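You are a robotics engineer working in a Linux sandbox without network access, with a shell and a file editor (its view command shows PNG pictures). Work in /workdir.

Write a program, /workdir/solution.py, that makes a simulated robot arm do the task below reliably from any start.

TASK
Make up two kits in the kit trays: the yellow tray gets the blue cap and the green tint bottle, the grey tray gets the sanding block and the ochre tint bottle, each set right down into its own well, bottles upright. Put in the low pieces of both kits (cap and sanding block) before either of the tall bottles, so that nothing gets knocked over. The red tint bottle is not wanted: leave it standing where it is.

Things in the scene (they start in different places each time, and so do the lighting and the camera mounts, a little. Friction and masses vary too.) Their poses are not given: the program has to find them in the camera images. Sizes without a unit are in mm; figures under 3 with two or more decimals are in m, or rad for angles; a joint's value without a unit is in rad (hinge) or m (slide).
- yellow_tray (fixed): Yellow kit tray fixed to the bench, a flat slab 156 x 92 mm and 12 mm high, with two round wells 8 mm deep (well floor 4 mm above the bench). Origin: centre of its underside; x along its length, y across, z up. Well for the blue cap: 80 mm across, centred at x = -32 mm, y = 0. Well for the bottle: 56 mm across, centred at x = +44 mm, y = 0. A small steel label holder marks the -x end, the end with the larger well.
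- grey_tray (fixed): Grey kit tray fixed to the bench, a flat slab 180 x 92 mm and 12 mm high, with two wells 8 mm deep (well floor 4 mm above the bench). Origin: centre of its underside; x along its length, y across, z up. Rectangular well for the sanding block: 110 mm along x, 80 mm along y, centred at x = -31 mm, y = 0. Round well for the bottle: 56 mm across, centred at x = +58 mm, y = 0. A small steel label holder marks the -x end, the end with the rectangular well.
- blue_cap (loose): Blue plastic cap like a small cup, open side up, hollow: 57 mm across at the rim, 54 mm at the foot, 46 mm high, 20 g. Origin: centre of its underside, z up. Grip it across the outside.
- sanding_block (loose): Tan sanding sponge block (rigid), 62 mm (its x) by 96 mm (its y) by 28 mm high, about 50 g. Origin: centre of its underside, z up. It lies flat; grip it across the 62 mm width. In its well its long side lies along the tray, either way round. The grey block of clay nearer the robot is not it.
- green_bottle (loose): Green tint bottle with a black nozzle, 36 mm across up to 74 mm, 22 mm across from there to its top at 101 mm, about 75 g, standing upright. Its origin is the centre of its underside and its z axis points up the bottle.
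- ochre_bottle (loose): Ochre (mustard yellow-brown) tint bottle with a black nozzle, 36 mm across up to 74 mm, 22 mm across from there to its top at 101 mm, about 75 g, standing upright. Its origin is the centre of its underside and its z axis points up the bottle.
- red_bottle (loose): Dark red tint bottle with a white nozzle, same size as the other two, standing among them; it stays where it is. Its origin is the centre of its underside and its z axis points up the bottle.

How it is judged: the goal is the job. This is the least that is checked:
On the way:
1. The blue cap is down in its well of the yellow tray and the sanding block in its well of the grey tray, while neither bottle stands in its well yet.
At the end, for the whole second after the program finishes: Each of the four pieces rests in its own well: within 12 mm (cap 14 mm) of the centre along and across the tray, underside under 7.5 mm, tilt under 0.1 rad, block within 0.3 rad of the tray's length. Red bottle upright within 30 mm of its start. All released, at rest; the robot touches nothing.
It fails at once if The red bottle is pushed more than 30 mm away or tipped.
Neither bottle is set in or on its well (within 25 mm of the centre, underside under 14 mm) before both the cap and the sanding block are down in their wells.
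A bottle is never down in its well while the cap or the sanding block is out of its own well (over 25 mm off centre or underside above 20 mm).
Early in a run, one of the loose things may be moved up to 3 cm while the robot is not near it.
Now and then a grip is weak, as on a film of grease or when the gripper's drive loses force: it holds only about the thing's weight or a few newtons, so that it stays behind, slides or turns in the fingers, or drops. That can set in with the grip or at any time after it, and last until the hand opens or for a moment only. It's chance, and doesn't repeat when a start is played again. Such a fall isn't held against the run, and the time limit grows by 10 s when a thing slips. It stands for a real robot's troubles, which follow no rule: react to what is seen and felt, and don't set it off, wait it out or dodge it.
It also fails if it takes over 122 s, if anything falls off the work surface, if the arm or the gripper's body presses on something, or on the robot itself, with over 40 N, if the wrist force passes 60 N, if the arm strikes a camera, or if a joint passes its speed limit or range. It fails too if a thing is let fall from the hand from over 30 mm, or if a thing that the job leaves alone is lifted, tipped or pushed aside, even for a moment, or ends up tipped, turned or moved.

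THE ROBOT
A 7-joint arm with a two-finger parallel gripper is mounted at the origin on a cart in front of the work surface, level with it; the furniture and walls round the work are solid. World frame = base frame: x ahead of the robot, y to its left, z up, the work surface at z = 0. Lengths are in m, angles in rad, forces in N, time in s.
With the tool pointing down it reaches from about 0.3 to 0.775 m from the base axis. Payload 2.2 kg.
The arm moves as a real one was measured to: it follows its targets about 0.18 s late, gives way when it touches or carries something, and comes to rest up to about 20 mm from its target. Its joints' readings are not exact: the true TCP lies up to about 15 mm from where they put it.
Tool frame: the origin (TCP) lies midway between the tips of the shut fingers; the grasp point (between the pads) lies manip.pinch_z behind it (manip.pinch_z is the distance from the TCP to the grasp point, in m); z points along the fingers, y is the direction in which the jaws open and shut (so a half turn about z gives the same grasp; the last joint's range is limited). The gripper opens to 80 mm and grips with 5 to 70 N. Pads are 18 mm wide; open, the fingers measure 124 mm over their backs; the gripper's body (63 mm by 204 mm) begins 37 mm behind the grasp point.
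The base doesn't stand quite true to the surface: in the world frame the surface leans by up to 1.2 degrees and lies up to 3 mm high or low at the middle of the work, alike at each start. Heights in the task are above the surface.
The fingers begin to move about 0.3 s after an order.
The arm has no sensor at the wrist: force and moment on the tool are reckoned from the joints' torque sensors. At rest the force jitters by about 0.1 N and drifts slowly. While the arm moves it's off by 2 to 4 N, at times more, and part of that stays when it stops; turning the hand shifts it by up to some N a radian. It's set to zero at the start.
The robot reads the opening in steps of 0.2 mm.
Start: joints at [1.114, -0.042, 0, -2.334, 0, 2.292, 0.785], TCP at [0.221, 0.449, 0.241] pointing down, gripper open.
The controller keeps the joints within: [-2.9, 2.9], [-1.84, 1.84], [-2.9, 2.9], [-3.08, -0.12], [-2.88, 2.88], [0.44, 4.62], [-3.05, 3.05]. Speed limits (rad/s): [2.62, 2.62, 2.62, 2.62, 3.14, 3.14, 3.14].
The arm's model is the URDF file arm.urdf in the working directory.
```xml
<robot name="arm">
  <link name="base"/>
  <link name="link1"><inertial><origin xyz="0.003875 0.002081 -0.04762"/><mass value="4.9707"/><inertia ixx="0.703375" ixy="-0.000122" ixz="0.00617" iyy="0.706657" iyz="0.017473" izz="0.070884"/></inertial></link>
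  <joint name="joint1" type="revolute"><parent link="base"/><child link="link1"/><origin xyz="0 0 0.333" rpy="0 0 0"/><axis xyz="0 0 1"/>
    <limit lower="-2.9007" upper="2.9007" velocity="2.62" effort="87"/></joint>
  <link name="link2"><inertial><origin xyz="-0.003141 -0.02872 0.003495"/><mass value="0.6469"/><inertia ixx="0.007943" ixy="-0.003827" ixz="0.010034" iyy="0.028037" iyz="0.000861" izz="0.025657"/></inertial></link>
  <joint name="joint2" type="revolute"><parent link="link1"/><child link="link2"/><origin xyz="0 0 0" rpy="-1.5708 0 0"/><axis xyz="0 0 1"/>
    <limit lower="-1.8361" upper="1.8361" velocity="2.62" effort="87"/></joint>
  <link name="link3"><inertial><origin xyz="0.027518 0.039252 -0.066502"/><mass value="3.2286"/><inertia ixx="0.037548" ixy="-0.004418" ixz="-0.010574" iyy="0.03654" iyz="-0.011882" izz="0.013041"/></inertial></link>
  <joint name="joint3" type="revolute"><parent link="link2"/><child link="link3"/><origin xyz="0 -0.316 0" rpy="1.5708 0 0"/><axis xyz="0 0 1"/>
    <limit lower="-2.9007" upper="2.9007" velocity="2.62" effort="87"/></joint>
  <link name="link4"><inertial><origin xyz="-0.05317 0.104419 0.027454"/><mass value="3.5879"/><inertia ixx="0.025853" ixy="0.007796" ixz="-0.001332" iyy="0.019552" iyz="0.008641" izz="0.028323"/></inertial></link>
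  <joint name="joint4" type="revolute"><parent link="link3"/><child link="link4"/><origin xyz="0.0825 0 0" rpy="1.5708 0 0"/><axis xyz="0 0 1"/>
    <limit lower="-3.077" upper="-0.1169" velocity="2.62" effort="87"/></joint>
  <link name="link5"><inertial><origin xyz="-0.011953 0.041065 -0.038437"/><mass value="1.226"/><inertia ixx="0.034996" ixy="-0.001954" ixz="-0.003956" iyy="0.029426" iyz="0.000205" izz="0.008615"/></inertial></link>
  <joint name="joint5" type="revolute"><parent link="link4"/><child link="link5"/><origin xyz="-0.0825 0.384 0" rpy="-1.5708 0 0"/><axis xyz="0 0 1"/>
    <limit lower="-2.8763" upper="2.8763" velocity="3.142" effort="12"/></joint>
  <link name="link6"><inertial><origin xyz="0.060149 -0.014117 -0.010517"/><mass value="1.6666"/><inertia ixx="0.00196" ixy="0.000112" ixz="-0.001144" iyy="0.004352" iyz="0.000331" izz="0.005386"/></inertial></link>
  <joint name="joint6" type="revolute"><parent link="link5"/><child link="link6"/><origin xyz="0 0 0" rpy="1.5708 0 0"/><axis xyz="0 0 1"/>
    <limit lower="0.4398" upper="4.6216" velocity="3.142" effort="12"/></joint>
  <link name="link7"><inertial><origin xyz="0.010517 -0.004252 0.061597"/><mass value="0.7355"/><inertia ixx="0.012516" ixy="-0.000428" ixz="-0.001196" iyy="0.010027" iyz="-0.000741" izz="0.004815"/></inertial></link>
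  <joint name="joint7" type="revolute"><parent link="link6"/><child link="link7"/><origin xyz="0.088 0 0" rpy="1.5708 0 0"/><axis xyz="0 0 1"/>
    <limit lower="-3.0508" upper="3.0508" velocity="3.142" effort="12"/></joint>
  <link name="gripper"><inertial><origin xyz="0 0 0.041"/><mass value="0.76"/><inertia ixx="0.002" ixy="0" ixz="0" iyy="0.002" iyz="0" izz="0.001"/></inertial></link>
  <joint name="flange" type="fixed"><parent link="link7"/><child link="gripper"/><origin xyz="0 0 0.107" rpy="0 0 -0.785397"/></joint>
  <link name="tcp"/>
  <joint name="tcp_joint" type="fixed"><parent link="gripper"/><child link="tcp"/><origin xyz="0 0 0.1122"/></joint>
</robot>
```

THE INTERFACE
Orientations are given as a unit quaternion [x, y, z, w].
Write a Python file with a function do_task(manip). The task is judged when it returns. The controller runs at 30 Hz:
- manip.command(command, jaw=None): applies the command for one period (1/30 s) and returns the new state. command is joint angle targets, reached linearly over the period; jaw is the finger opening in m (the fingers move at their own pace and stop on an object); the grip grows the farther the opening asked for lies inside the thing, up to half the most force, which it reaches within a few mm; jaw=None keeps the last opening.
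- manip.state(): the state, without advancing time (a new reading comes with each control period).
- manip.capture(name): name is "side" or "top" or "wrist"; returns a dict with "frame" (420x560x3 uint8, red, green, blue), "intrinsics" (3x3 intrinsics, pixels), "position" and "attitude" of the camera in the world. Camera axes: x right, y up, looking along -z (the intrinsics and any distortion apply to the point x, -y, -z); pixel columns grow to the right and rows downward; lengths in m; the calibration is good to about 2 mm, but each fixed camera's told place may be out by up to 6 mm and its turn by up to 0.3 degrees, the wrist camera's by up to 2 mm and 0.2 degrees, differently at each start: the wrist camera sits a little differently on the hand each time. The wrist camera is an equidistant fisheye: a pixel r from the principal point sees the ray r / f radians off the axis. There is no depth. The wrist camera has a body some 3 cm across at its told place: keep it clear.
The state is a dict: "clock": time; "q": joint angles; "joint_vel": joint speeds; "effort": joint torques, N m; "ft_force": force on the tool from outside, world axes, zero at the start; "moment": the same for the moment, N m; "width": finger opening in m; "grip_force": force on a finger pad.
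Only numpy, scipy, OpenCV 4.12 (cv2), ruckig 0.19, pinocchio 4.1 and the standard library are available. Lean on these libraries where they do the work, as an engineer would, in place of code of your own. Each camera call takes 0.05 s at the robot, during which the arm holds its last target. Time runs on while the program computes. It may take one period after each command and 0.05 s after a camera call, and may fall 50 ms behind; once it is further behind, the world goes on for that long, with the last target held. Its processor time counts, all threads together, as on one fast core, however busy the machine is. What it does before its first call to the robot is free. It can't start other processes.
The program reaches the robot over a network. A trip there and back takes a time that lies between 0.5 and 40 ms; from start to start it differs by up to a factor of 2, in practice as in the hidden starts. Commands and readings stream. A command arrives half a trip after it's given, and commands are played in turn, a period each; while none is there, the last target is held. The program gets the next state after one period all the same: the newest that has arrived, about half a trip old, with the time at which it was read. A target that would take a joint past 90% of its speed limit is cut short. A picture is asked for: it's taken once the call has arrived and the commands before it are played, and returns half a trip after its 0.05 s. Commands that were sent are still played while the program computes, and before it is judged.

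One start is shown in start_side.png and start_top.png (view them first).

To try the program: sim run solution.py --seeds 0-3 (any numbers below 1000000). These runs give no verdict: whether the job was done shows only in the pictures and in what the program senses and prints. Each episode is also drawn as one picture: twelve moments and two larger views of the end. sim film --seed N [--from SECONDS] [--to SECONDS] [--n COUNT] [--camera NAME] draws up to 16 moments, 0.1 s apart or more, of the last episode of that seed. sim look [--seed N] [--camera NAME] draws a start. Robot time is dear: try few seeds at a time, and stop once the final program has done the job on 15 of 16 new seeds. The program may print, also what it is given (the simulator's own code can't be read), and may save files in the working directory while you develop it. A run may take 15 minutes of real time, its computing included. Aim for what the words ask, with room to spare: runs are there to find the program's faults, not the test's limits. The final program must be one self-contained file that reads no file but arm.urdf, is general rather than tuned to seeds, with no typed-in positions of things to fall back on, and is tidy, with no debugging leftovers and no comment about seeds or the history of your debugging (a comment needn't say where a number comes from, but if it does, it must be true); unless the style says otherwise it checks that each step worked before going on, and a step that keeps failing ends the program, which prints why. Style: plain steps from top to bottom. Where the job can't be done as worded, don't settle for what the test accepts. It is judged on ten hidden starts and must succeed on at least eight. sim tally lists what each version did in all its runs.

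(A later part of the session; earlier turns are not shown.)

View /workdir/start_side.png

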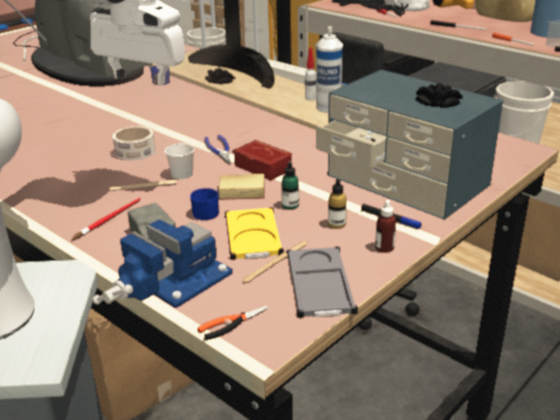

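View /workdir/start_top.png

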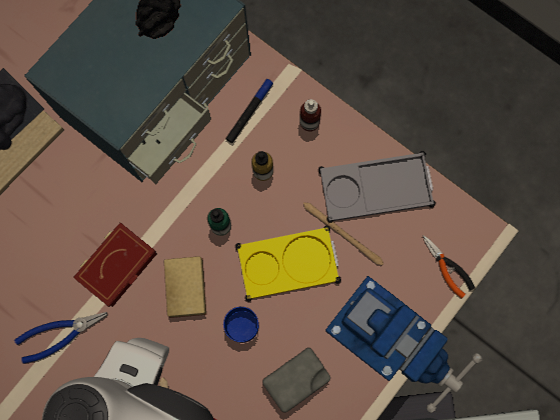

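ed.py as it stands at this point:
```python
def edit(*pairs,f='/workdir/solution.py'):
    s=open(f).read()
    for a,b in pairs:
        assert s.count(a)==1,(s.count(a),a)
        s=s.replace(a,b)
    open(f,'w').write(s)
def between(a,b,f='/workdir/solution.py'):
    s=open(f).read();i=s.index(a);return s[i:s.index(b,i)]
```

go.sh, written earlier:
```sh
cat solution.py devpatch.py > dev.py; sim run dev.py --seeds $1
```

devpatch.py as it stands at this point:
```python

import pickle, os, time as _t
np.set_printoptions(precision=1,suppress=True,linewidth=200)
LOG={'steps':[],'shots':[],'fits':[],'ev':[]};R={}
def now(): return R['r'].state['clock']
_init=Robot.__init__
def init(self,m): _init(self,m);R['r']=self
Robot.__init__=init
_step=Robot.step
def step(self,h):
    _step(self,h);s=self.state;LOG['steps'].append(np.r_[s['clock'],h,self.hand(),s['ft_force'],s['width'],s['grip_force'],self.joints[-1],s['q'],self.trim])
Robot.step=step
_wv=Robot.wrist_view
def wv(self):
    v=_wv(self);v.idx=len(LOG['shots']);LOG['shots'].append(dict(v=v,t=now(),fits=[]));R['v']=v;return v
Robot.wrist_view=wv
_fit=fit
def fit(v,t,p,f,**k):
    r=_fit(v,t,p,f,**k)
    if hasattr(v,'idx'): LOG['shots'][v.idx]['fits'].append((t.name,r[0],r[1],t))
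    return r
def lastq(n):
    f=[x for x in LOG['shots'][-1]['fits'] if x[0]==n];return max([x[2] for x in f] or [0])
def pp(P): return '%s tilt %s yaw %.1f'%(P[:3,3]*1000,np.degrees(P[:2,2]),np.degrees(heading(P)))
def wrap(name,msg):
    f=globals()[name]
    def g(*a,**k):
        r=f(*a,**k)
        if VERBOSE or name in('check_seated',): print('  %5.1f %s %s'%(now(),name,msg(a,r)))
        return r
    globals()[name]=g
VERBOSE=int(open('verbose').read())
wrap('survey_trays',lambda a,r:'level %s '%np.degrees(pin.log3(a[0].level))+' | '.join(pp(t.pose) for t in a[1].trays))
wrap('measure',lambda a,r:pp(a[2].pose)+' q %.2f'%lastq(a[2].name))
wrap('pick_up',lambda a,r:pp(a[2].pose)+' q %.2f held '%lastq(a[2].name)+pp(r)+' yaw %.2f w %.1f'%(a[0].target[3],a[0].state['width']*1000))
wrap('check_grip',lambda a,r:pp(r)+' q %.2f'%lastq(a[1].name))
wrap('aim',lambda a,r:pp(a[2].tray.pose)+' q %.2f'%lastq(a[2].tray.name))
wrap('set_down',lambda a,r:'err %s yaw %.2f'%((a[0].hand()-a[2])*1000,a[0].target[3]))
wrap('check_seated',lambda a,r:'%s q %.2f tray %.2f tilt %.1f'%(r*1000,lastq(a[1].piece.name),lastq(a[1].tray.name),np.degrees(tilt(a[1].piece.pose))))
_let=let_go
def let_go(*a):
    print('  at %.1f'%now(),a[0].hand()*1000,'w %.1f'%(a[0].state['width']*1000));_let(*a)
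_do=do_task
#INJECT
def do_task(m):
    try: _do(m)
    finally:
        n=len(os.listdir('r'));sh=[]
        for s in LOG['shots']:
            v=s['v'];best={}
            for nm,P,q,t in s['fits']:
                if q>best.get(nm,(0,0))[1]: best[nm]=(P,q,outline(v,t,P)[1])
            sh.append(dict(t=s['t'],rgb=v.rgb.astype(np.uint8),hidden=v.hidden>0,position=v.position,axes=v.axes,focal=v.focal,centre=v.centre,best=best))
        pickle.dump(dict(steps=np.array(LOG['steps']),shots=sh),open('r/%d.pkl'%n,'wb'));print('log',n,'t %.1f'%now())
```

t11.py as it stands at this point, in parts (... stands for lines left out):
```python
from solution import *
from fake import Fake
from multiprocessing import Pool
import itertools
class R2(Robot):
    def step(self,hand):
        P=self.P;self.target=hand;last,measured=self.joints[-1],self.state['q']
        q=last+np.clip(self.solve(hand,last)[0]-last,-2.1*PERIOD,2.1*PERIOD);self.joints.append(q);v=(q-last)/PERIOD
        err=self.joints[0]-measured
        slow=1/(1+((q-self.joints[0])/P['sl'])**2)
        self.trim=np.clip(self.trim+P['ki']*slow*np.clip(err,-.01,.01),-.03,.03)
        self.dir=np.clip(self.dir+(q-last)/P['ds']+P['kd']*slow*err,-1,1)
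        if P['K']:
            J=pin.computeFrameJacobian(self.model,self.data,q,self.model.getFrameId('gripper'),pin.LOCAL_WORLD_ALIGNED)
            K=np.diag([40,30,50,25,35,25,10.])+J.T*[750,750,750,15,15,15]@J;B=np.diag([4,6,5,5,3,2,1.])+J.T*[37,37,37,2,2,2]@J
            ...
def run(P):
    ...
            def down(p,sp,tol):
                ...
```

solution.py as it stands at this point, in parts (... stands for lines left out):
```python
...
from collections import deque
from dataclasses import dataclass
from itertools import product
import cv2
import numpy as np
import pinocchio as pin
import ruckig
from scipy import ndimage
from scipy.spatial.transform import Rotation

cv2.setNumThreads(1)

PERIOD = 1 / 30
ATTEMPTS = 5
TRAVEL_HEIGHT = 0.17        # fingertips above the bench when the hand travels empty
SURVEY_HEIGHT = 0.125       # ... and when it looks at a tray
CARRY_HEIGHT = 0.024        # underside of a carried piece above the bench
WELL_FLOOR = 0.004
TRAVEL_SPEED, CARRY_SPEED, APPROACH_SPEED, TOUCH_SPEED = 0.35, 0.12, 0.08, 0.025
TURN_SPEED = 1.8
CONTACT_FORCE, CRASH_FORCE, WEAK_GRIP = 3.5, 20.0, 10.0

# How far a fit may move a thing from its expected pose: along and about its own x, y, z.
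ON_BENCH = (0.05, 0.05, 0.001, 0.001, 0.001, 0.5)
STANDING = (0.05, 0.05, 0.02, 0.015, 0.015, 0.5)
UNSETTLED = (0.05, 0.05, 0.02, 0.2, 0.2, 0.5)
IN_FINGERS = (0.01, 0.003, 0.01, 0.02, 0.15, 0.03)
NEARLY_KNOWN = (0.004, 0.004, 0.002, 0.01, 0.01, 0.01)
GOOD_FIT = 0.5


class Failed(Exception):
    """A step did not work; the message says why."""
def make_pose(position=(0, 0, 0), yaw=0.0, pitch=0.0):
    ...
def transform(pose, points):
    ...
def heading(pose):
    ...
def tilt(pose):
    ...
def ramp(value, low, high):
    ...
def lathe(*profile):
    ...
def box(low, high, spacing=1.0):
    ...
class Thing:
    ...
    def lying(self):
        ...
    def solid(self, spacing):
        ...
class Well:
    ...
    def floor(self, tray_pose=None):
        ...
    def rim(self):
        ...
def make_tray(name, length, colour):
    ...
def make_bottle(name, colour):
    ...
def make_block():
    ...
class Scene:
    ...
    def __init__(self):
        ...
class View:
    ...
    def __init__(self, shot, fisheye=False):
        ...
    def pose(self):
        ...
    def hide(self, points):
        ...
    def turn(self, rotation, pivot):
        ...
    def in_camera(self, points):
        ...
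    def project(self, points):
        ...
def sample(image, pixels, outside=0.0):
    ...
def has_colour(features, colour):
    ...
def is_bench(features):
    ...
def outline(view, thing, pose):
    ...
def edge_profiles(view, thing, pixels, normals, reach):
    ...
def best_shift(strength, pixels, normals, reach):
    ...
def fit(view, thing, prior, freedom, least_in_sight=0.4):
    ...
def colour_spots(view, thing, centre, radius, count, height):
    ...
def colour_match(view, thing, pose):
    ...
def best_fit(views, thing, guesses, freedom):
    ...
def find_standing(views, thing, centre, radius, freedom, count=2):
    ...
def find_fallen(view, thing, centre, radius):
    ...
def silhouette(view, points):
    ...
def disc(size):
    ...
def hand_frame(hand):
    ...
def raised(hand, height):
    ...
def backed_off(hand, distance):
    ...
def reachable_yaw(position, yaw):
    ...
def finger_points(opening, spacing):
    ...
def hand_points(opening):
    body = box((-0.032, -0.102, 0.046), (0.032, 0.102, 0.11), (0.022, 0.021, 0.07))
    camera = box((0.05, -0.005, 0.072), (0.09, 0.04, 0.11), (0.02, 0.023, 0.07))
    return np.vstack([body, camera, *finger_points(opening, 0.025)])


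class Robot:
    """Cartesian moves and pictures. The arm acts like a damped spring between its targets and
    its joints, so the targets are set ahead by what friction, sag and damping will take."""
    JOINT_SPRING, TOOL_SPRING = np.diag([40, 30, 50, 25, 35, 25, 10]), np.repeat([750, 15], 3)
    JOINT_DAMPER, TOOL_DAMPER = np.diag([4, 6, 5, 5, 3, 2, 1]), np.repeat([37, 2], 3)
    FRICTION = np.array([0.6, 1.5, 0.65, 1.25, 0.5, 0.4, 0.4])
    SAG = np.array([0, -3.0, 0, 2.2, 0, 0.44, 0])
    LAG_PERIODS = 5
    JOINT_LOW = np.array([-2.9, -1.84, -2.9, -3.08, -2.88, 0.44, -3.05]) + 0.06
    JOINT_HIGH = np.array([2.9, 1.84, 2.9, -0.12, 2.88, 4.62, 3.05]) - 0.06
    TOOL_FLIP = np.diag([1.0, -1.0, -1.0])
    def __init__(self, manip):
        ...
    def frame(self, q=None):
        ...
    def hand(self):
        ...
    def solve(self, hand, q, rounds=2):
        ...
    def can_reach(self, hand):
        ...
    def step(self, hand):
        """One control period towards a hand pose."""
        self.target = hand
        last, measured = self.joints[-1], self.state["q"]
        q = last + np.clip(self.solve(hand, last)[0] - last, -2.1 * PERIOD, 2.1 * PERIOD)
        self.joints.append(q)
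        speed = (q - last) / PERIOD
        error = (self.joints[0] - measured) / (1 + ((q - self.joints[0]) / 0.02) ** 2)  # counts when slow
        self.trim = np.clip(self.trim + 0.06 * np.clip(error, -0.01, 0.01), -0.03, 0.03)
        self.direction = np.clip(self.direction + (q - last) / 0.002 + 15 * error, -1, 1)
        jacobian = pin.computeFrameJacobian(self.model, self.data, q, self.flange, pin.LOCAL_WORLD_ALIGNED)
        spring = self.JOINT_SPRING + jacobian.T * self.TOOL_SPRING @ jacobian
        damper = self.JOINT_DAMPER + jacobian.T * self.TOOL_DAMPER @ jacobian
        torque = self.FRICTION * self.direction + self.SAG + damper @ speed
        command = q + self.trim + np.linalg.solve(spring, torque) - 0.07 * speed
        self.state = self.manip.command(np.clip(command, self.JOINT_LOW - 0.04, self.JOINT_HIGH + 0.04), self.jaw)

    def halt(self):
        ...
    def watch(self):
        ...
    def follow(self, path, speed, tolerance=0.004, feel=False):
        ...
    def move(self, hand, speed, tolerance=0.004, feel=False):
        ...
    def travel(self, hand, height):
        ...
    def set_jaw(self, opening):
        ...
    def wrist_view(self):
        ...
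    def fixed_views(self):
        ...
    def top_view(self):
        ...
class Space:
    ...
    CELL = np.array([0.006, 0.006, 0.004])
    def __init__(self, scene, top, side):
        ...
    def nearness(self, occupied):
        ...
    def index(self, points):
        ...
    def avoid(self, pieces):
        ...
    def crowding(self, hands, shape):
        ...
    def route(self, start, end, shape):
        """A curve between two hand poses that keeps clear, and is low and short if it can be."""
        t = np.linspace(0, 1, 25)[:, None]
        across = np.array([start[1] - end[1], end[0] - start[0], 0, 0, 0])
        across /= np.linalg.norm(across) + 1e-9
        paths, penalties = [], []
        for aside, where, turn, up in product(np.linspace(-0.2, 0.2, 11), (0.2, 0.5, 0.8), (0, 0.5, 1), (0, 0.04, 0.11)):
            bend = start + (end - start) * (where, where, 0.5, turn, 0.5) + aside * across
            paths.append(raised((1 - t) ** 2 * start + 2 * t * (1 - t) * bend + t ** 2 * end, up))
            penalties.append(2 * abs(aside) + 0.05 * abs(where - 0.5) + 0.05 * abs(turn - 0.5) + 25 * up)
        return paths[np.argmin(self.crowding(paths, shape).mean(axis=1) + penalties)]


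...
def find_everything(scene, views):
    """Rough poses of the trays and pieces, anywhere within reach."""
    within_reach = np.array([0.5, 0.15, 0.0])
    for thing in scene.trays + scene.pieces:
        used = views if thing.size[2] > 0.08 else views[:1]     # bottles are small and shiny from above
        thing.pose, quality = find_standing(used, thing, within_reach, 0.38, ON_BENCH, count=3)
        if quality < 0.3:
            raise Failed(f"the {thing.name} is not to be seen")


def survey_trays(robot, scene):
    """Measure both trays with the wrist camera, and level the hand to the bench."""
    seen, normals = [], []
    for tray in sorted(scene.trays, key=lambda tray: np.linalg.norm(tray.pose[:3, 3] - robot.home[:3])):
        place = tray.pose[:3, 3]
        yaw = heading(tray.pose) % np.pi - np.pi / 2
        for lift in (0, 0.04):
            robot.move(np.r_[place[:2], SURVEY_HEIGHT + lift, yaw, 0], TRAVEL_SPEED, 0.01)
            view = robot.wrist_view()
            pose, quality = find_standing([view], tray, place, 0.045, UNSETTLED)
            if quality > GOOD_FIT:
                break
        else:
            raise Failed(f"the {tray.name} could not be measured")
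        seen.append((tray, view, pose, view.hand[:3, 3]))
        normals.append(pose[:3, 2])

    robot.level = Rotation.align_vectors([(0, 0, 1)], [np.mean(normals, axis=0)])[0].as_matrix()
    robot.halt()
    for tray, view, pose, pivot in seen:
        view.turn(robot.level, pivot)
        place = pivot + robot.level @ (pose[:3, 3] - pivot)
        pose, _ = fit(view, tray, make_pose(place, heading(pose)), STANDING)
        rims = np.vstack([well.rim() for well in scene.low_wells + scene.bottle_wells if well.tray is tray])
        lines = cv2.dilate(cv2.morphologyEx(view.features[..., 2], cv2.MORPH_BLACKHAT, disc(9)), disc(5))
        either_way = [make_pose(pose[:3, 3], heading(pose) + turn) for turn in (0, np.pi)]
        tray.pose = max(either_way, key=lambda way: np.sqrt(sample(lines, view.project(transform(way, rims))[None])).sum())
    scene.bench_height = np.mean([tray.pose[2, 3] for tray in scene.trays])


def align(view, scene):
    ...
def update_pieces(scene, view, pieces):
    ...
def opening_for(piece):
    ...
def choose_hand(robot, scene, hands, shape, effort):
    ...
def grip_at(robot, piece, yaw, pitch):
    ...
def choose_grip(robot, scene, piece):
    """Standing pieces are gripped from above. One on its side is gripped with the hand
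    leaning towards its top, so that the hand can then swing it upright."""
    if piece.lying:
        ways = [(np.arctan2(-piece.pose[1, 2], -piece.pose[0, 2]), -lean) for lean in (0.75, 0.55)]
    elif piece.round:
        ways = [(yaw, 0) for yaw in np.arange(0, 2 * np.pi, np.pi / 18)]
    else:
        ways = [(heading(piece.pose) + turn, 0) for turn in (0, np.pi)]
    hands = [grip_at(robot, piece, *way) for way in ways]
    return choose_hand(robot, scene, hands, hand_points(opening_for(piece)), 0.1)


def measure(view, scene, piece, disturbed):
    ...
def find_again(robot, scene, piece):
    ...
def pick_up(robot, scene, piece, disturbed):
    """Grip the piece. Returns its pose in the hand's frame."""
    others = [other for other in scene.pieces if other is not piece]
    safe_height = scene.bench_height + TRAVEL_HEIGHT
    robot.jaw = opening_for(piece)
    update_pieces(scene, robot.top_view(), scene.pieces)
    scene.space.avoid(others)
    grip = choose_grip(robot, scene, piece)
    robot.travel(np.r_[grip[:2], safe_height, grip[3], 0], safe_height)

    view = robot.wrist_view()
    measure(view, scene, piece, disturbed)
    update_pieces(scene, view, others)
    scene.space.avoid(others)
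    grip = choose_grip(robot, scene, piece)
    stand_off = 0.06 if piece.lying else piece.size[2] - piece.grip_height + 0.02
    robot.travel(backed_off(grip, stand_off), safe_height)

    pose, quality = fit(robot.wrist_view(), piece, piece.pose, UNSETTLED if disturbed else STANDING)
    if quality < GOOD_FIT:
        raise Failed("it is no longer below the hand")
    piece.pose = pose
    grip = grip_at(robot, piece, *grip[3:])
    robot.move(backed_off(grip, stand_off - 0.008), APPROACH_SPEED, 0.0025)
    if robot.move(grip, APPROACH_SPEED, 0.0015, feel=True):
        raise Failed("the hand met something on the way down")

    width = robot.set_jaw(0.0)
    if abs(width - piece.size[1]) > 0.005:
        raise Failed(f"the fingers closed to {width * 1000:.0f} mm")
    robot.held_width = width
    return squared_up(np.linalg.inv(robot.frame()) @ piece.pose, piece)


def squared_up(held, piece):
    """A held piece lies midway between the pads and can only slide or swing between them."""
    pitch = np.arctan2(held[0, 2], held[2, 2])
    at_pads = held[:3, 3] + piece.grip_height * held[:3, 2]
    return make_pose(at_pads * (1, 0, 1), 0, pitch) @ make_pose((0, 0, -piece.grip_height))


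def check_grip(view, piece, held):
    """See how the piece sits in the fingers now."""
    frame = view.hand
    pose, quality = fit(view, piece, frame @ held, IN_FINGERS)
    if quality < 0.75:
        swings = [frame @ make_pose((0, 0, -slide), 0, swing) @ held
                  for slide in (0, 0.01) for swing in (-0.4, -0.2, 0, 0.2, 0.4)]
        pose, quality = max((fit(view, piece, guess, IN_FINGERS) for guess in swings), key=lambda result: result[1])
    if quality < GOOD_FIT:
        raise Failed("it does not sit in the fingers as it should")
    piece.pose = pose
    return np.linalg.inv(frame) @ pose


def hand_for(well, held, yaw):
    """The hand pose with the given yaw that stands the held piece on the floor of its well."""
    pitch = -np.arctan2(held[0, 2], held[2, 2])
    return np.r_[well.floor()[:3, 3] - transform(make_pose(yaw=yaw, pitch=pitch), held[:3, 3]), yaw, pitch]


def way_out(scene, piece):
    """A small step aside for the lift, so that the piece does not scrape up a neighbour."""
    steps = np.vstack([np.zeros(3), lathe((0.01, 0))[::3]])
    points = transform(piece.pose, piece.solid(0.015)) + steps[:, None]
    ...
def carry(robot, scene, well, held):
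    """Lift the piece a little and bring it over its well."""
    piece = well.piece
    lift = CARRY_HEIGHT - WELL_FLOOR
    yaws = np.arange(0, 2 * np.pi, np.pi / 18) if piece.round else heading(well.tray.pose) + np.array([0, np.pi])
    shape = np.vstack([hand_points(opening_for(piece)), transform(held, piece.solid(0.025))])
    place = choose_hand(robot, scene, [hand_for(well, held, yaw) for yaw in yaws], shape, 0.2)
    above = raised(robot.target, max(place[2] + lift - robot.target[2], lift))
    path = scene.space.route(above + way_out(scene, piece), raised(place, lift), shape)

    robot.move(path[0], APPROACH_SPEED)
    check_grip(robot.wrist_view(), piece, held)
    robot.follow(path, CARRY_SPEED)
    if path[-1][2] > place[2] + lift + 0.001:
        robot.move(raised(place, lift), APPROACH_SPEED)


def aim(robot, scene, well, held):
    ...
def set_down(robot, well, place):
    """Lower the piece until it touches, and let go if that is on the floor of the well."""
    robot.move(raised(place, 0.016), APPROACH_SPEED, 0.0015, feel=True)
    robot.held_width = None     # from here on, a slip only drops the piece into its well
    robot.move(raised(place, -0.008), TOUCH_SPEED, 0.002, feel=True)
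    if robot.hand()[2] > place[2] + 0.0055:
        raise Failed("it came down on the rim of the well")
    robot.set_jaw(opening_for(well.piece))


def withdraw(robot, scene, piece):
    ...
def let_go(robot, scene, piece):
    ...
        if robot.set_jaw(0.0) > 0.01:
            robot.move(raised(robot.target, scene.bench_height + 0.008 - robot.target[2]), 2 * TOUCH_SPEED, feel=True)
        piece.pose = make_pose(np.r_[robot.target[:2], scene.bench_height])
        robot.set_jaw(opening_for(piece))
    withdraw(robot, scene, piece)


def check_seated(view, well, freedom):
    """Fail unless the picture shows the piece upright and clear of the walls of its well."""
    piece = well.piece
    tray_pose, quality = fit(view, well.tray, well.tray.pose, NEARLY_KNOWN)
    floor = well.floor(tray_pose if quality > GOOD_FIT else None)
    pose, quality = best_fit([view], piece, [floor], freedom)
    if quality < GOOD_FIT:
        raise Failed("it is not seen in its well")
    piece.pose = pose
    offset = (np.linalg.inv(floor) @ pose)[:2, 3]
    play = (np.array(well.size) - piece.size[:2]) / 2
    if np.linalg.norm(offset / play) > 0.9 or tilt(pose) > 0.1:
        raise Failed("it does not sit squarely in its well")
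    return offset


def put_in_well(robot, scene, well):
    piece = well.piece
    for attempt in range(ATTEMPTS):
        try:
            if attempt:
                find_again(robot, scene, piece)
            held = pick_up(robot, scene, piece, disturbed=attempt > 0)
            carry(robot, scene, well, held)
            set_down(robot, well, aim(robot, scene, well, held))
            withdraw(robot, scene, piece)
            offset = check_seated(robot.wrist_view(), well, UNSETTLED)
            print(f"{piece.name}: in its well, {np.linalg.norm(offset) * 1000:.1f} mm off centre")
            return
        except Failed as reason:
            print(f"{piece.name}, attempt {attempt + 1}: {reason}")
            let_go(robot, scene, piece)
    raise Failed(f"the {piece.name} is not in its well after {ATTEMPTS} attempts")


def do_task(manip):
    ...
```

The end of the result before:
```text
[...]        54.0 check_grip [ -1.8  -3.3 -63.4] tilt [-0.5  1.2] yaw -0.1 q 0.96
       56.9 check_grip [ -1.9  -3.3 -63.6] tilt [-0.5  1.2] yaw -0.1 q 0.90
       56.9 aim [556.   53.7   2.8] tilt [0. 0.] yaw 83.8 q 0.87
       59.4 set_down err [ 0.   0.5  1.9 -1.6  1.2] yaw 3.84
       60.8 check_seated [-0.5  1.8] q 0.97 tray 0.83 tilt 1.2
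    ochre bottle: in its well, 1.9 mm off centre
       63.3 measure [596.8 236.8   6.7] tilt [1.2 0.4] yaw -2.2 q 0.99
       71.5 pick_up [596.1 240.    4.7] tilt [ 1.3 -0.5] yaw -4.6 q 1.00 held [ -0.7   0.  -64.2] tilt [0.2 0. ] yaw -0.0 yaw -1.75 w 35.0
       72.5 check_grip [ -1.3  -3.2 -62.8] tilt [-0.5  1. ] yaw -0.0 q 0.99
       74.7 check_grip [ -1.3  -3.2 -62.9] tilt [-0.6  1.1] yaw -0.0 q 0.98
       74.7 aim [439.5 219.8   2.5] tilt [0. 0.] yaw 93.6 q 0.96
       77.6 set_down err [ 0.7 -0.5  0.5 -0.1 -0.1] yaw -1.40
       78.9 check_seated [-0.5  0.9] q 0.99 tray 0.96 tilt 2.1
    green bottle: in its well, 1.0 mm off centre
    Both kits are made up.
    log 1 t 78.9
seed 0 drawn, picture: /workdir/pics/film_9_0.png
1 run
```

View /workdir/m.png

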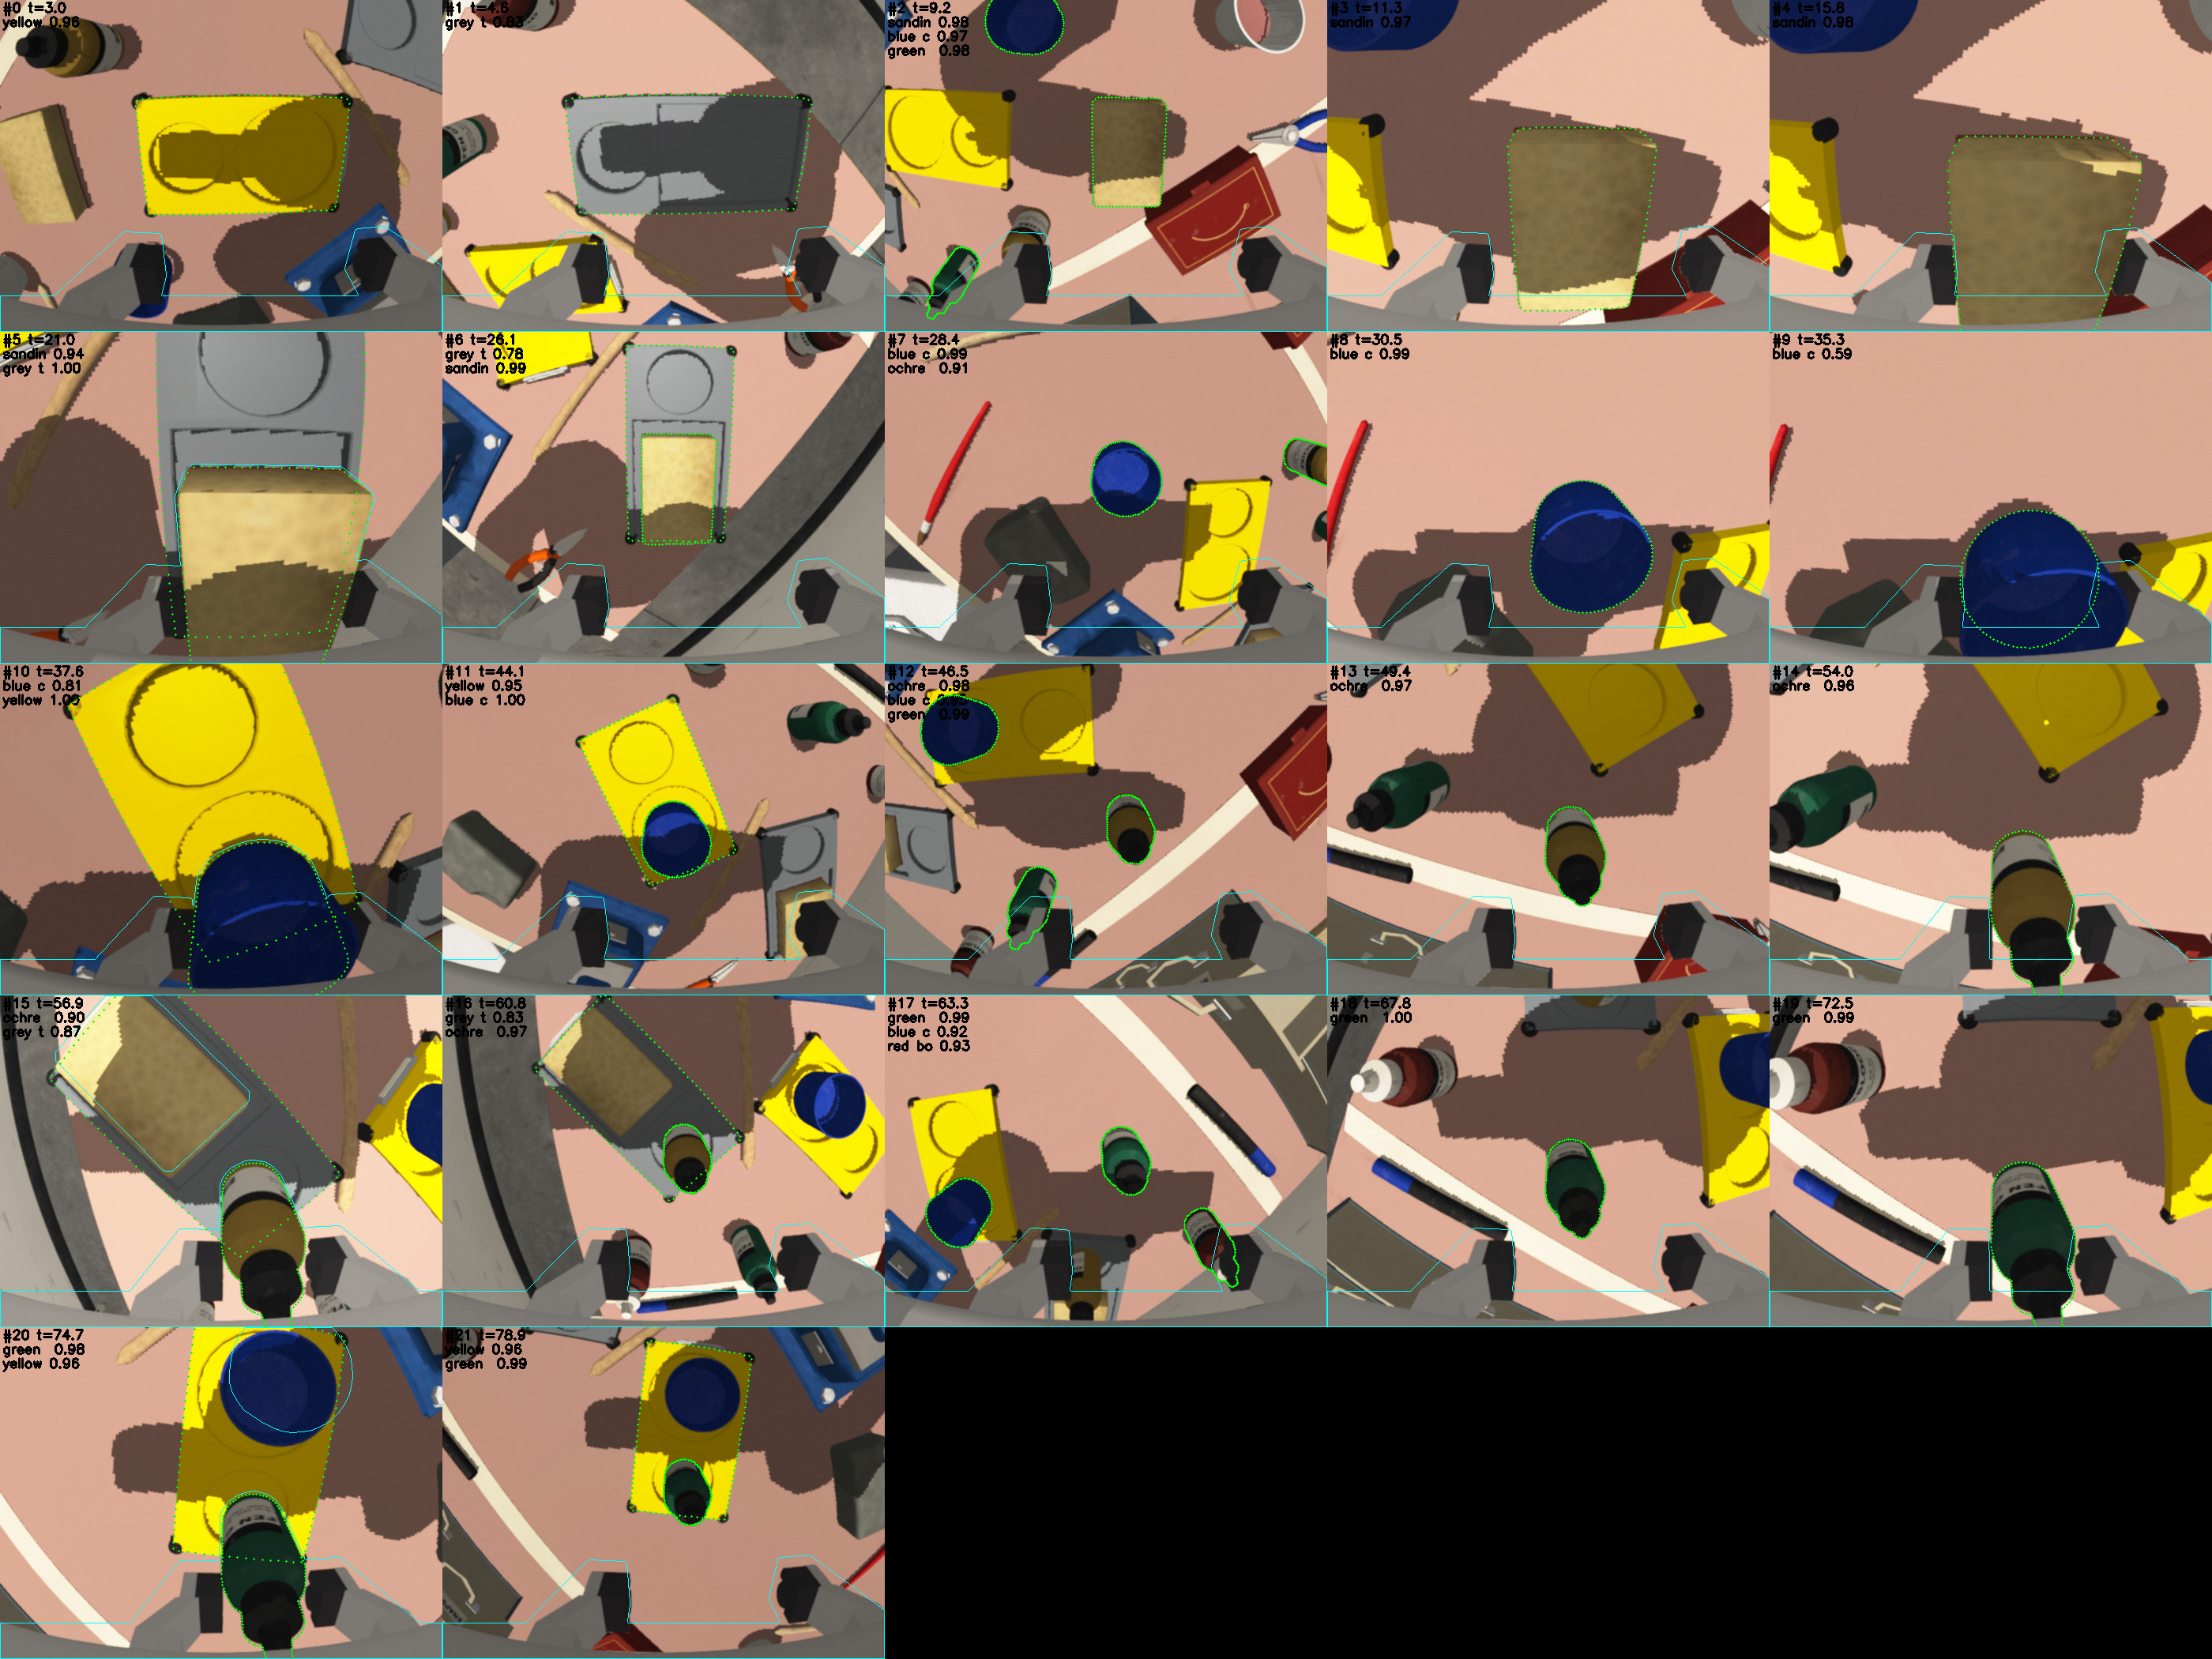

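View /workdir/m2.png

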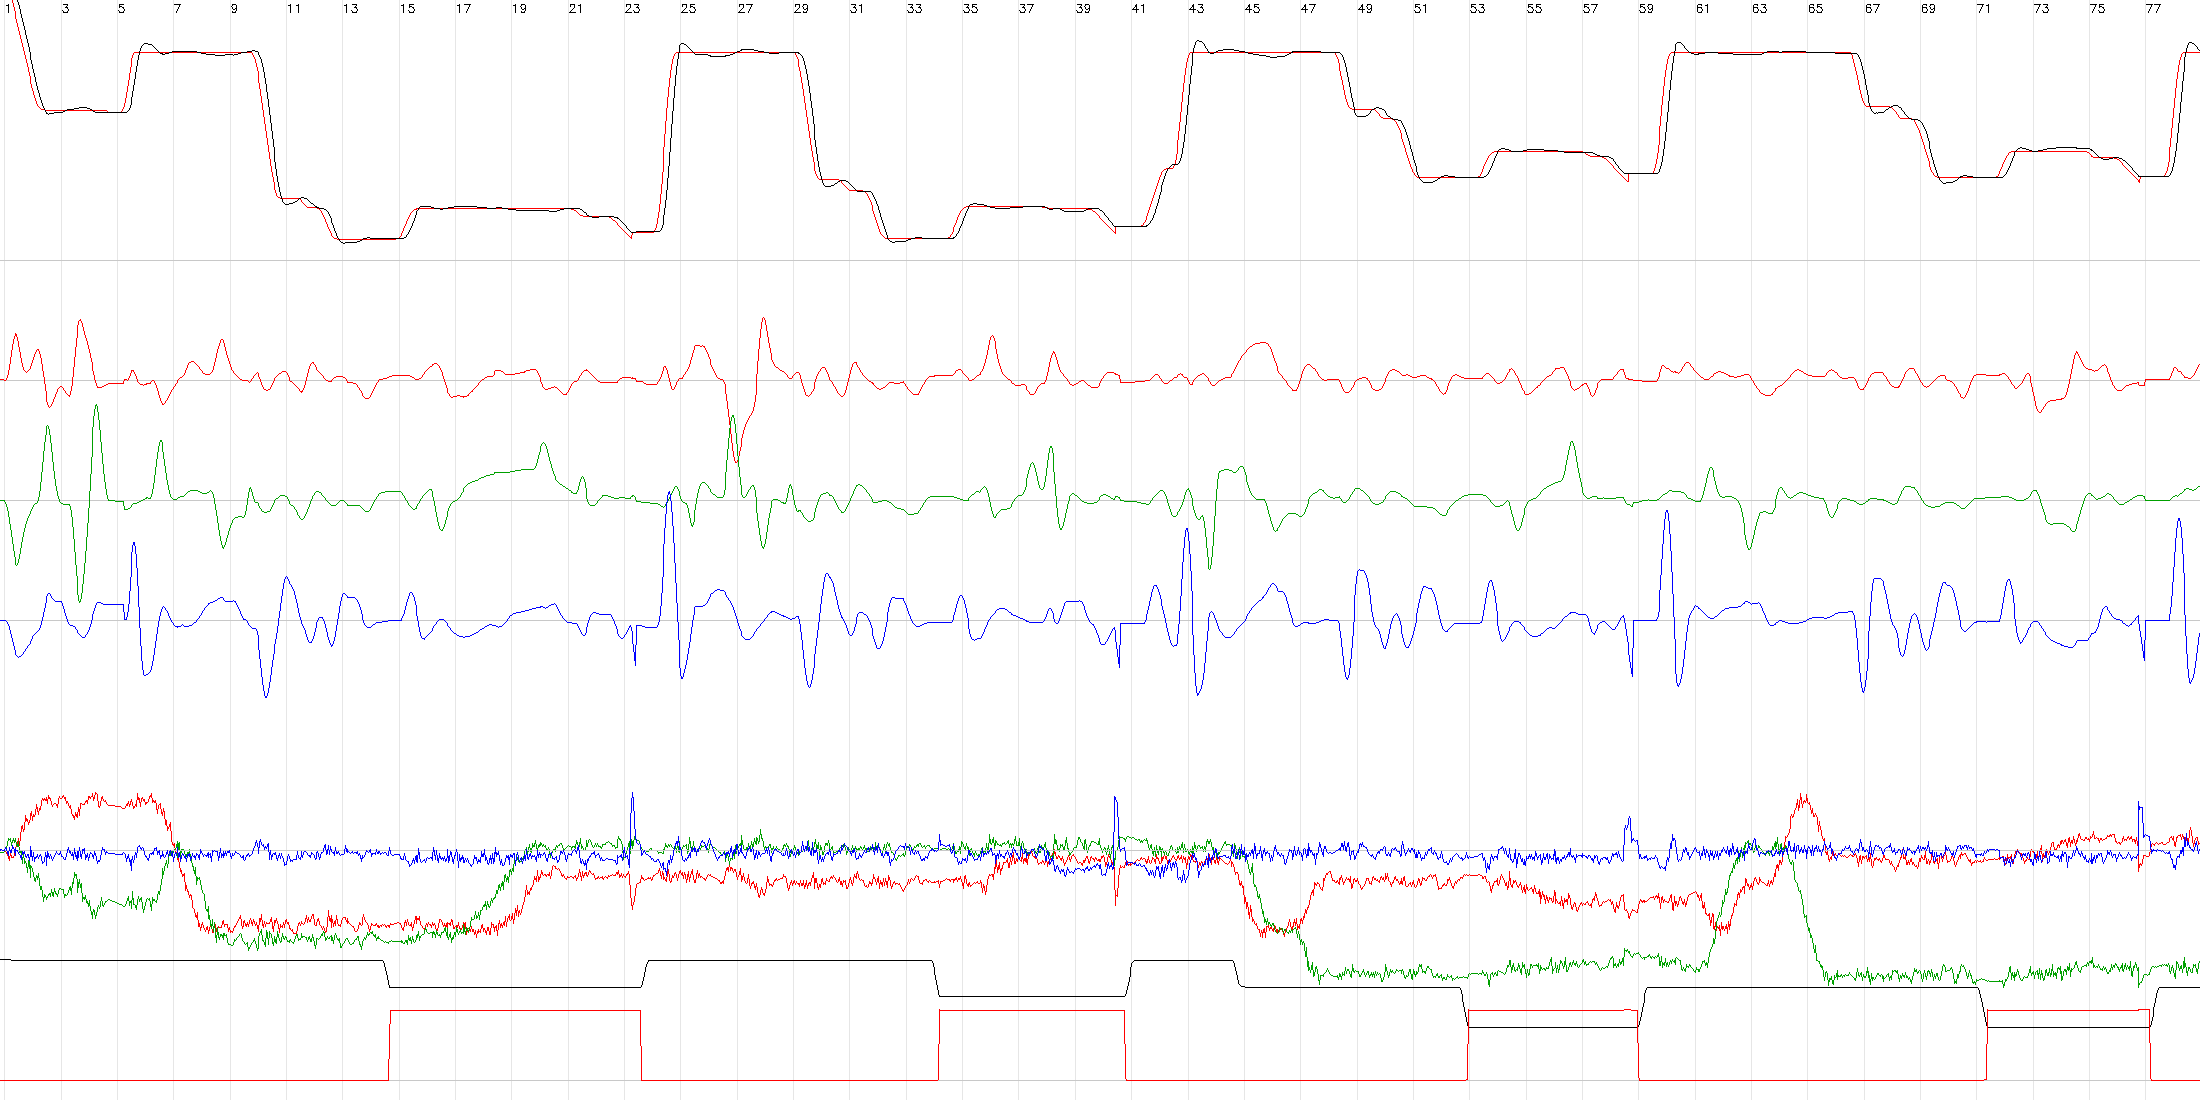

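```bash
cd /workdir; python3 - <<'E'
import pickle,numpy as np
S=pickle.load(open('r/1.pkl','rb'))['steps']
for a,b in ((14.8,23),(34.3,40),(53.1,58.3),(71.5,76.5)):
    m=(S[:,0]>a)&(S[:,0]<b);print(np.unique(S[m,14].round(5)),S[m,15].min(),S[m,15].max())
from ed import *
edit(("IN_FINGERS = (0.01, 0.003, 0.01, 0.02, 0.15, 0.03)","SEATED = (0.05, 0.05, 0.002, 0.015, 0.015, 0.3)\nHELD_FAST = (0.002, 0.002, 0.001, 0.002, 0.003, 0.02)\nHELD_LOOSELY = (0.01, 0.002, 0.01, 0.002, 0.15, 0.02)"),
(between("def check_grip","def hand_for"),'''def check_grip(view, piece, held):
    """See how the piece sits in the fingers now. A bottle shows enough of itself to be
    measured afresh if it has slid or swung; a low piece does not, and is gripped anew."""
    expected = view.hand @ held
    pose, quality = fit(view, piece, expected, HELD_FAST, least_in_sight=0.1)
    if quality < 0.8 and piece.tall:
        pads = view.hand @ make_pose((0, 0, 0.005))
        guesses = [pads @ make_pose((0, 0, -slide), 0, swing) @ np.linalg.inv(pads) @ expected
                   for slide in (0, 0.008) for swing in (-0.4, -0.2, 0, 0.2, 0.4)]
        pose, quality = max((fit(view, piece, guess, HELD_LOOSELY) for guess in guesses), key=lambda result: result[1])
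    elif np.linalg.norm((pose - expected)[:3, 3]) > 0.006:
        quality = 0.0
    if quality < GOOD_FIT:
        raise Failed("it has shifted in the fingers")
    piece.pose = pose
    return np.linalg.inv(view.hand) @ pose


'''),
('''    @property
    def lying''','''    @property
    def tall(self):
        return self.size[2] > 2 * self.size[1]

    @property
    def lying'''),
("views if thing.size[2] > 0.08 else","views if thing.tall else"),
("        yaw = heading(tray.pose) % np.pi - np.pi / 2\n","        yaw = along_tray(tray)\n        behind = place[:2] - 0.015 * np.array([np.cos(yaw), np.sin(yaw)])\n"),
("np.r_[place[:2], SURVEY_HEIGHT + lift","np.r_[behind, SURVEY_HEIGHT + lift"),
("SURVEY_HEIGHT = 0.125 ","SURVEY_HEIGHT = 0.15  "),
("def survey_trays",'''def along_tray(tray):
    """The hand's yaw for measuring a tray and for laying the block in it. Using the same
    for both cancels the error in the wrist camera's mounting."""
    return min((reachable_yaw(tray.pose[:2, 3], heading(tray.pose) + turn) for turn in (0, np.pi)),
               key=lambda yaw: abs(yaw - np.arctan2(tray.pose[1, 3], tray.pose[0, 3]) - np.pi / 4))


def survey_trays'''),
("heading(well.tray.pose) + np.array([0, np.pi])","[along_tray(well.tray)]"),
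(between("def check_seated","def put_in_well"),'''def check_seated(view, well):
    """Fail unless the picture shows the piece upright and within the walls of its well.
    Returns its distance from the centre."""
    piece = well.piece
    tray_pose, quality = fit(view, well.tray, well.tray.pose, NEARLY_KNOWN)
    floor = well.floor(tray_pose if quality > GOOD_FIT else None)
    pose, quality = best_fit([view], piece, [floor], SEATED)
    if quality < GOOD_FIT:
        raise Failed("it is not seen in its well")
    piece.pose = pose
    in_well = np.linalg.inv(floor) @ pose
    points = piece.solid(0.01)
    footprint = transform(in_well, points[points[:, 2] == 0])[:, :2] / (np.array(well.size) / 2)
    if np.linalg.norm(footprint, 2 if piece.round else np.inf, axis=1).max() > 0.99 or tilt(pose) > 0.09:
        raise Failed("it does not sit squarely in its well")
    return np.linalg.norm(in_well[:2, 3])


'''),
("check_seated(robot.wrist_view(), well, UNSETTLED)","check_seated(robot.wrist_view(), well)"),
("{np.linalg.norm(offset) * 1000:.1f}","{offset * 1000:.1f}"),
("TURN_SPEED = 1.8","TURN_SPEED = 2.1"),("-2.1 * PERIOD, 2.1 * PERIOD","-2.2 * PERIOD, 2.2 * PERIOD"),
(between("    robot.move(backed_off(grip, stand_off - 0.008)","        raise Failed(\"the hand met"),"    if robot.follow([robot.target, backed_off(grip, stand_off - 0.01), grip], APPROACH_SPEED, 0.002, feel=True):\n"),
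("APPROACH_SPEED, 0.0015, feel=True)\n","APPROACH_SPEED, 0.002, feel=True)\n"),
("        speed = (q - last) / PERIOD\n","        speed, acceleration = (q - last) / PERIOD, (q - 2 * last + self.joints[-3]) / PERIOD ** 2\n"),
("        torque = self.FRICTION * self.direction + self.SAG + damper @ speed\n","        torque = self.FRICTION * self.direction + self.SAG + damper @ speed\n        torque += pin.crba(self.model, self.data, q) @ np.clip(acceleration, -3, 3)\n"),
("what friction, sag and damping will take","what friction, sag, damping and inertia take"),
("opening_for(piece)), 0.1)","opening_for(piece)), 0.2)"),
("(0, 0.04, 0.11)):","(0, 0.04, 0.11)):"),
)
edit(("'%s q %.2f tray %.2f tilt %.1f'%(r*1000,","'%s q %.2f tray %.2f tilt %.1f'%(SEAT(a[1]),"),("_let=let_go","def SEAT(w):\n    f=[x for x in LOG['shots'][-1]['fits'] if x[0]==w.tray.name][0];return (np.linalg.inv(w.floor(f[1]))@w.piece.pose)[:3,3]*1000\n_let=let_go"),f='devpatch.py')
s=open('t11.py').read()
s=s[:s.index("class R2")]+'''class R2(Robot):
    def step(s,h): Robot.step(s,h);s.log.append(np.r_[h[:3],s.hand()[:3]])
import pickle
Fake.capture=lambda s,n:pickle.load(open('d/p_0.pkl','rb'))['wrist']
'''+s[s.index("def run"):s.index("Ps=")]+'''
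print(run(0));crba=pin.crba
import solution,types
class P:
    def __getattr__(s,n): return (lambda *a:0*crba(*a)) if n=='crba' else getattr(pin,n)
solution.pin=P();print(run(0))'''
open('t12.py','w').write(s)
E
python3 t12.py; sh go.sh 1-2
```

```text
[0.06168] 34.95296359062195 34.96431648731232
[0.05544] 34.8058353851593 34.80999697443622
[0.03504] 34.974240101873875 34.98045528307557
[0.03504] 34.97191172093153 34.98511975631118
(0, array([23.4,  4.2,  0.4,  1.3,  2.9]), array([24.1,  4.3,  0.7,  1.9,  3.6]))
(0, array([25.1,  4.3,  1.9,  1.8,  3.1]), array([28.9,  5.1,  4.1,  2.7,  3.6]))
seed 1: ran (72.94 s, 4.22 s of it while the program computed)
  peaks (forces smoothed over 0.04 s; joint_speed as a share of its limit): {'wrist_N': 8.73, 'joint_speed': 0.46}
  printed:
        4.5 survey_trays level [0.5 0.7 0. ] [559.2  63.4   3.6] tilt [0. 0.] yaw 95.1 | [437.9 201.9   3.1] tilt [0. 0.] yaw 90.5
        7.8 measure [334.2 279.5   0.2] tilt [-0.5 -0.5] yaw 3.4 q 1.00
       11.7 pick_up [333.1 279.1  -0.9] tilt [-0.9 -0.8] yaw -2.7 q 1.00 held [ -0.1   0.  -16.2] tilt [-1.1  0. ] yaw -0.0 yaw 1.05 w 55.2
       12.8 check_grip [ -0.6   0.2 -15.8] tilt [-1.1 -0. ] yaw -0.0 q 0.90
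       16.5 check_grip [ -0.6   0.3 -15.8] tilt [-1.1 -0. ] yaw -0.0 q 0.92
       16.5 aim [558.4  64.5   2.2] tilt [0. 0.] yaw 95.3 q 1.00
       19.2 set_down err [-1.  -0.   0.7 -0.7 -0.9] yaw 1.05
       20.7 check_seated [ 0.1  1.5 -0.9] q 0.99 tray 0.95 tilt 0.6
    blue cap: in its well, 1.6 mm off centre
       23.4 measure [421.2 394.9   1.8] tilt [-0.1 -0.1] yaw 0.6 q 1.00
       27.1 pick_up [418.9 394.3   2.4] tilt [-0.5 -0. ] yaw 0.8 q 0.99 held [ -0.2   0.  -12.3] tilt [0.5 0. ] yaw -0.0 yaw 3.16 w 61.9
       28.1 check_grip [  0.4   0.3 -12.3] tilt [ 0.5 -0. ] yaw -0.1 q 0.96
       31.7 check_grip [  0.1   0.4 -12.2] tilt [ 0.5 -0. ] yaw -0.0 q 0.97
       31.7 aim [437.2 201.9   1.9] tilt [0. 0.] yaw 90.9 q 0.97
       34.2 set_down err [ 0.5 -0.  -0.2  1.8 -0.7] yaw 1.59
       35.6 check_seated [-0.1 -1.2 -1.4] q 0.97 tray 0.90 tilt 0.1
    sanding block: in its well, 1.2 mm off centre
       37.5 measure [602.6 239.7   5.1] tilt [-0.8 -0. ] yaw 1.4 q 0.75
       40.8 pick_up [602.6 240.1   5.2] tilt [-1.2  0. ] yaw 0.1 q 0.77 held [  0.1   0.  -61.7] tilt [0. 0.] yaw -0.0 yaw 1.57 w 35.3
       41.6 check_grip [  1.1  -0.6 -60.8] tilt [-2.5  0. ] yaw -0.1 q 0.91
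       43.9 check_grip [  1.2  -0.6 -60.4] tilt [-2.6  0. ] yaw -0.1 q 0.92
       43.9 aim [559.8  64.9   3.2] tilt [0. 0.] yaw 95.2 q 0.91
       46.6 set_down err [ 0.5 -0.1  1.7  1.2 -0.2] yaw 1.57
    green bottle, attempt 1: it is not seen in its well
      at 48.1 [ 553.5  111.   174.3 1573.1    3. ] w 61.9
    green bottle, attempt 2: it is not where it was expected
      at 53.6 [ 558.3  108.   171.6 1041.4   -6.3] w 61.9
    green bottle, attempt 3: it is not where it was expected
      at 59.5 [ 558.5  107.6  171.6 1044.2   -6.8] w 61.9
    green bottle, attempt 4: it is not where it was expected
      at 65.4 [ 558.4  108.   171.6 1045.6   -6.8] w 61.9
    green bottle, attempt 5: it is not where it was expected
      at 71.2 [ 558.5  107.6  171.6 1044.5   -6.8] w 61.9
    Stopped: the green bottle is not in its well after 5 attempts.
    log 2 t 71.6
seed 2: ran (74.02 s, 2.03 s of it while the program computed)
  peaks (forces smoothed over 0.04 s; joint_speed as a share of its limit): {'wrist_N': 12.05, 'joint_speed': 0.61}
  printed:
        4.6 survey_trays level [0.1 1.4 0. ] [441.2 213.    1.6] tilt [0. 0.] yaw 84.1 | [552.2  48.8   2.2] tilt [0. 0.] yaw 84.6
        8.1 measure [339.3 300.9  -0.7] tilt [ 0.1 -0.1] yaw -1.8 q 1.00
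       11.7 pick_up [339.4 301.5  -0.5] tilt [-0.1 -0.2] yaw -1.6 q 0.97 held [ -0.7   0.  -11.6] tilt [-0.1  0. ] yaw -0.0 yaw -0.03 w 61.9
       12.8 check_grip [ -0.5  -1.2 -11.2] tilt [-0.1 -0. ] yaw -0.1 q 0.91
       17.0 check_grip [ -0.4  -1.4 -11.4] tilt [-0.1 -0. ] yaw 0.1 q 0.89
       17.0 aim [552.3  48.8   1.6] tilt [0. 0.] yaw 84.7 q 1.00
       19.6 set_down err [-0.   0.1  1.   0.3  0.5] yaw 1.48
       21.2 check_seated [-3.2  0.8 -1.2] q 1.00 tray 0.91 tilt 0.2
    sanding block: in its well, 3.3 mm off centre
       24.0 measure [426.7 390.3   0.2] tilt [-0.  -0.3] yaw 2.7 q 1.00
       28.0 pick_up [426.4 390.5   1.4] tilt [-0.3 -0.5] yaw 3.7 q 1.00 held [  0.4   0.  -16.2] tilt [0.5 0. ] yaw -0.0 yaw 3.67 w 55.2
       28.9 check_grip [  0.4  -1.3 -15.6] tilt [ 0.5 -0. ] yaw 0.0 q 0.96
       33.1 check_grip [  0.2  -1.3 -15.6] tilt [ 0.5 -0. ] yaw 0.0 q 0.93
       33.1 aim [440.5 213.7   0.8] tilt [0. 0.] yaw 84.2 q 1.00
       35.7 set_down err [ 0.2 -0.  -0.3  0.7 -0.9] yaw 1.05
       37.1 check_seated [-0.2 -0.1 -0.8] q 1.00 tray 0.99 tilt 0.4
    blue cap: in its well, 0.2 mm off centre
       39.9 measure [607.1 242.1   4.8] tilt [-0.4 -0.5] yaw 3.1 q 0.99
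       43.2 pick_up [607.5 242.8   5.4] tilt [-0.7 -0.7] yaw -0.1 q 0.99 held [ -0.6   0.  -61.4] tilt [0.8 0. ] yaw -0.0 yaw -1.75 w 35.3
       44.1 check_grip [ -1.6  -0.5 -61.4] tilt [ 0.8 -0. ] yaw -0.0 q 0.81
       46.4 check_grip [ -1.9  -0.3 -61.2] tilt [ 2.1 -0. ] yaw 0.0 q 0.83
       46.4 aim [550.9  53.1   2.2] tilt [0. 0.] yaw 84.7 q 0.92
       49.3 set_down err [ 0.4 -0.3  0.8  0.5 -1.2] yaw -1.22
       50.8 check_seated [-2.8 -0.3  0.8] q 0.99 tray 0.82 tilt 0.4
    ochre bottle: in its well, 2.8 mm off centre
       54.6 measure [544.2 346.8   3.2] tilt [-0.7 -0.3] yaw -4.5 q 1.00
       58.0 pick_up [544.3 347.5   4. ] tilt [-1.  -0.6] yaw -6.6 q 1.00 held [ -0.8   0.  -61.5] tilt [1.2 0. ] yaw -0.0 yaw 3.84 w 35.3
    green bottle, attempt 1: the grip went weak
      at 58.2 [ 544.   347.6   67.  3838.7    2.3] w 35.8
       61.6 measure [543.6 348.1   4. ] tilt [-1.1 -0.5] yaw -1.5 q 1.00
       62.1 measure [543.5 348.1   4.3] tilt [-1.1 -0.5] yaw -3.2 q 1.00
       65.3 pick_up [543.5 348.8   4.6] tilt [-1.2 -0.8] yaw -3.9 q 1.00 held [ -0.9   0.  -61.7] tilt [1.5 0. ] yaw -0.0 yaw 3.84 w 35.3
       66.2 check_grip [ -1.7  -0.9 -61.3] tilt [ 1.5 -0. ] yaw -0.0 q 0.93
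       68.4 check_grip [ -1.8  -1.  -61.3] tilt [ 1.5 -0. ] yaw -0.0 q 0.93
       68.4 aim [440.7 216.9   1.1] tilt [0. 0.] yaw 84.1 q 0.98
       71.1 set_down err [0.6 0.6 0.5 0.1 2.6] yaw 3.67
       72.6 check_seated [-0.3  0.3 -0.6] q 0.99 tray 0.97 tilt 0.9
    green bottle: in its well, 0.5 mm off centre
    Both kits are made up.
    log 3 t 72.6
seed 1 drawn, picture: /workdir/pics/film_11_1.png
seed 2 drawn, picture: /workdir/pics/film_11_2.png
2 run
```

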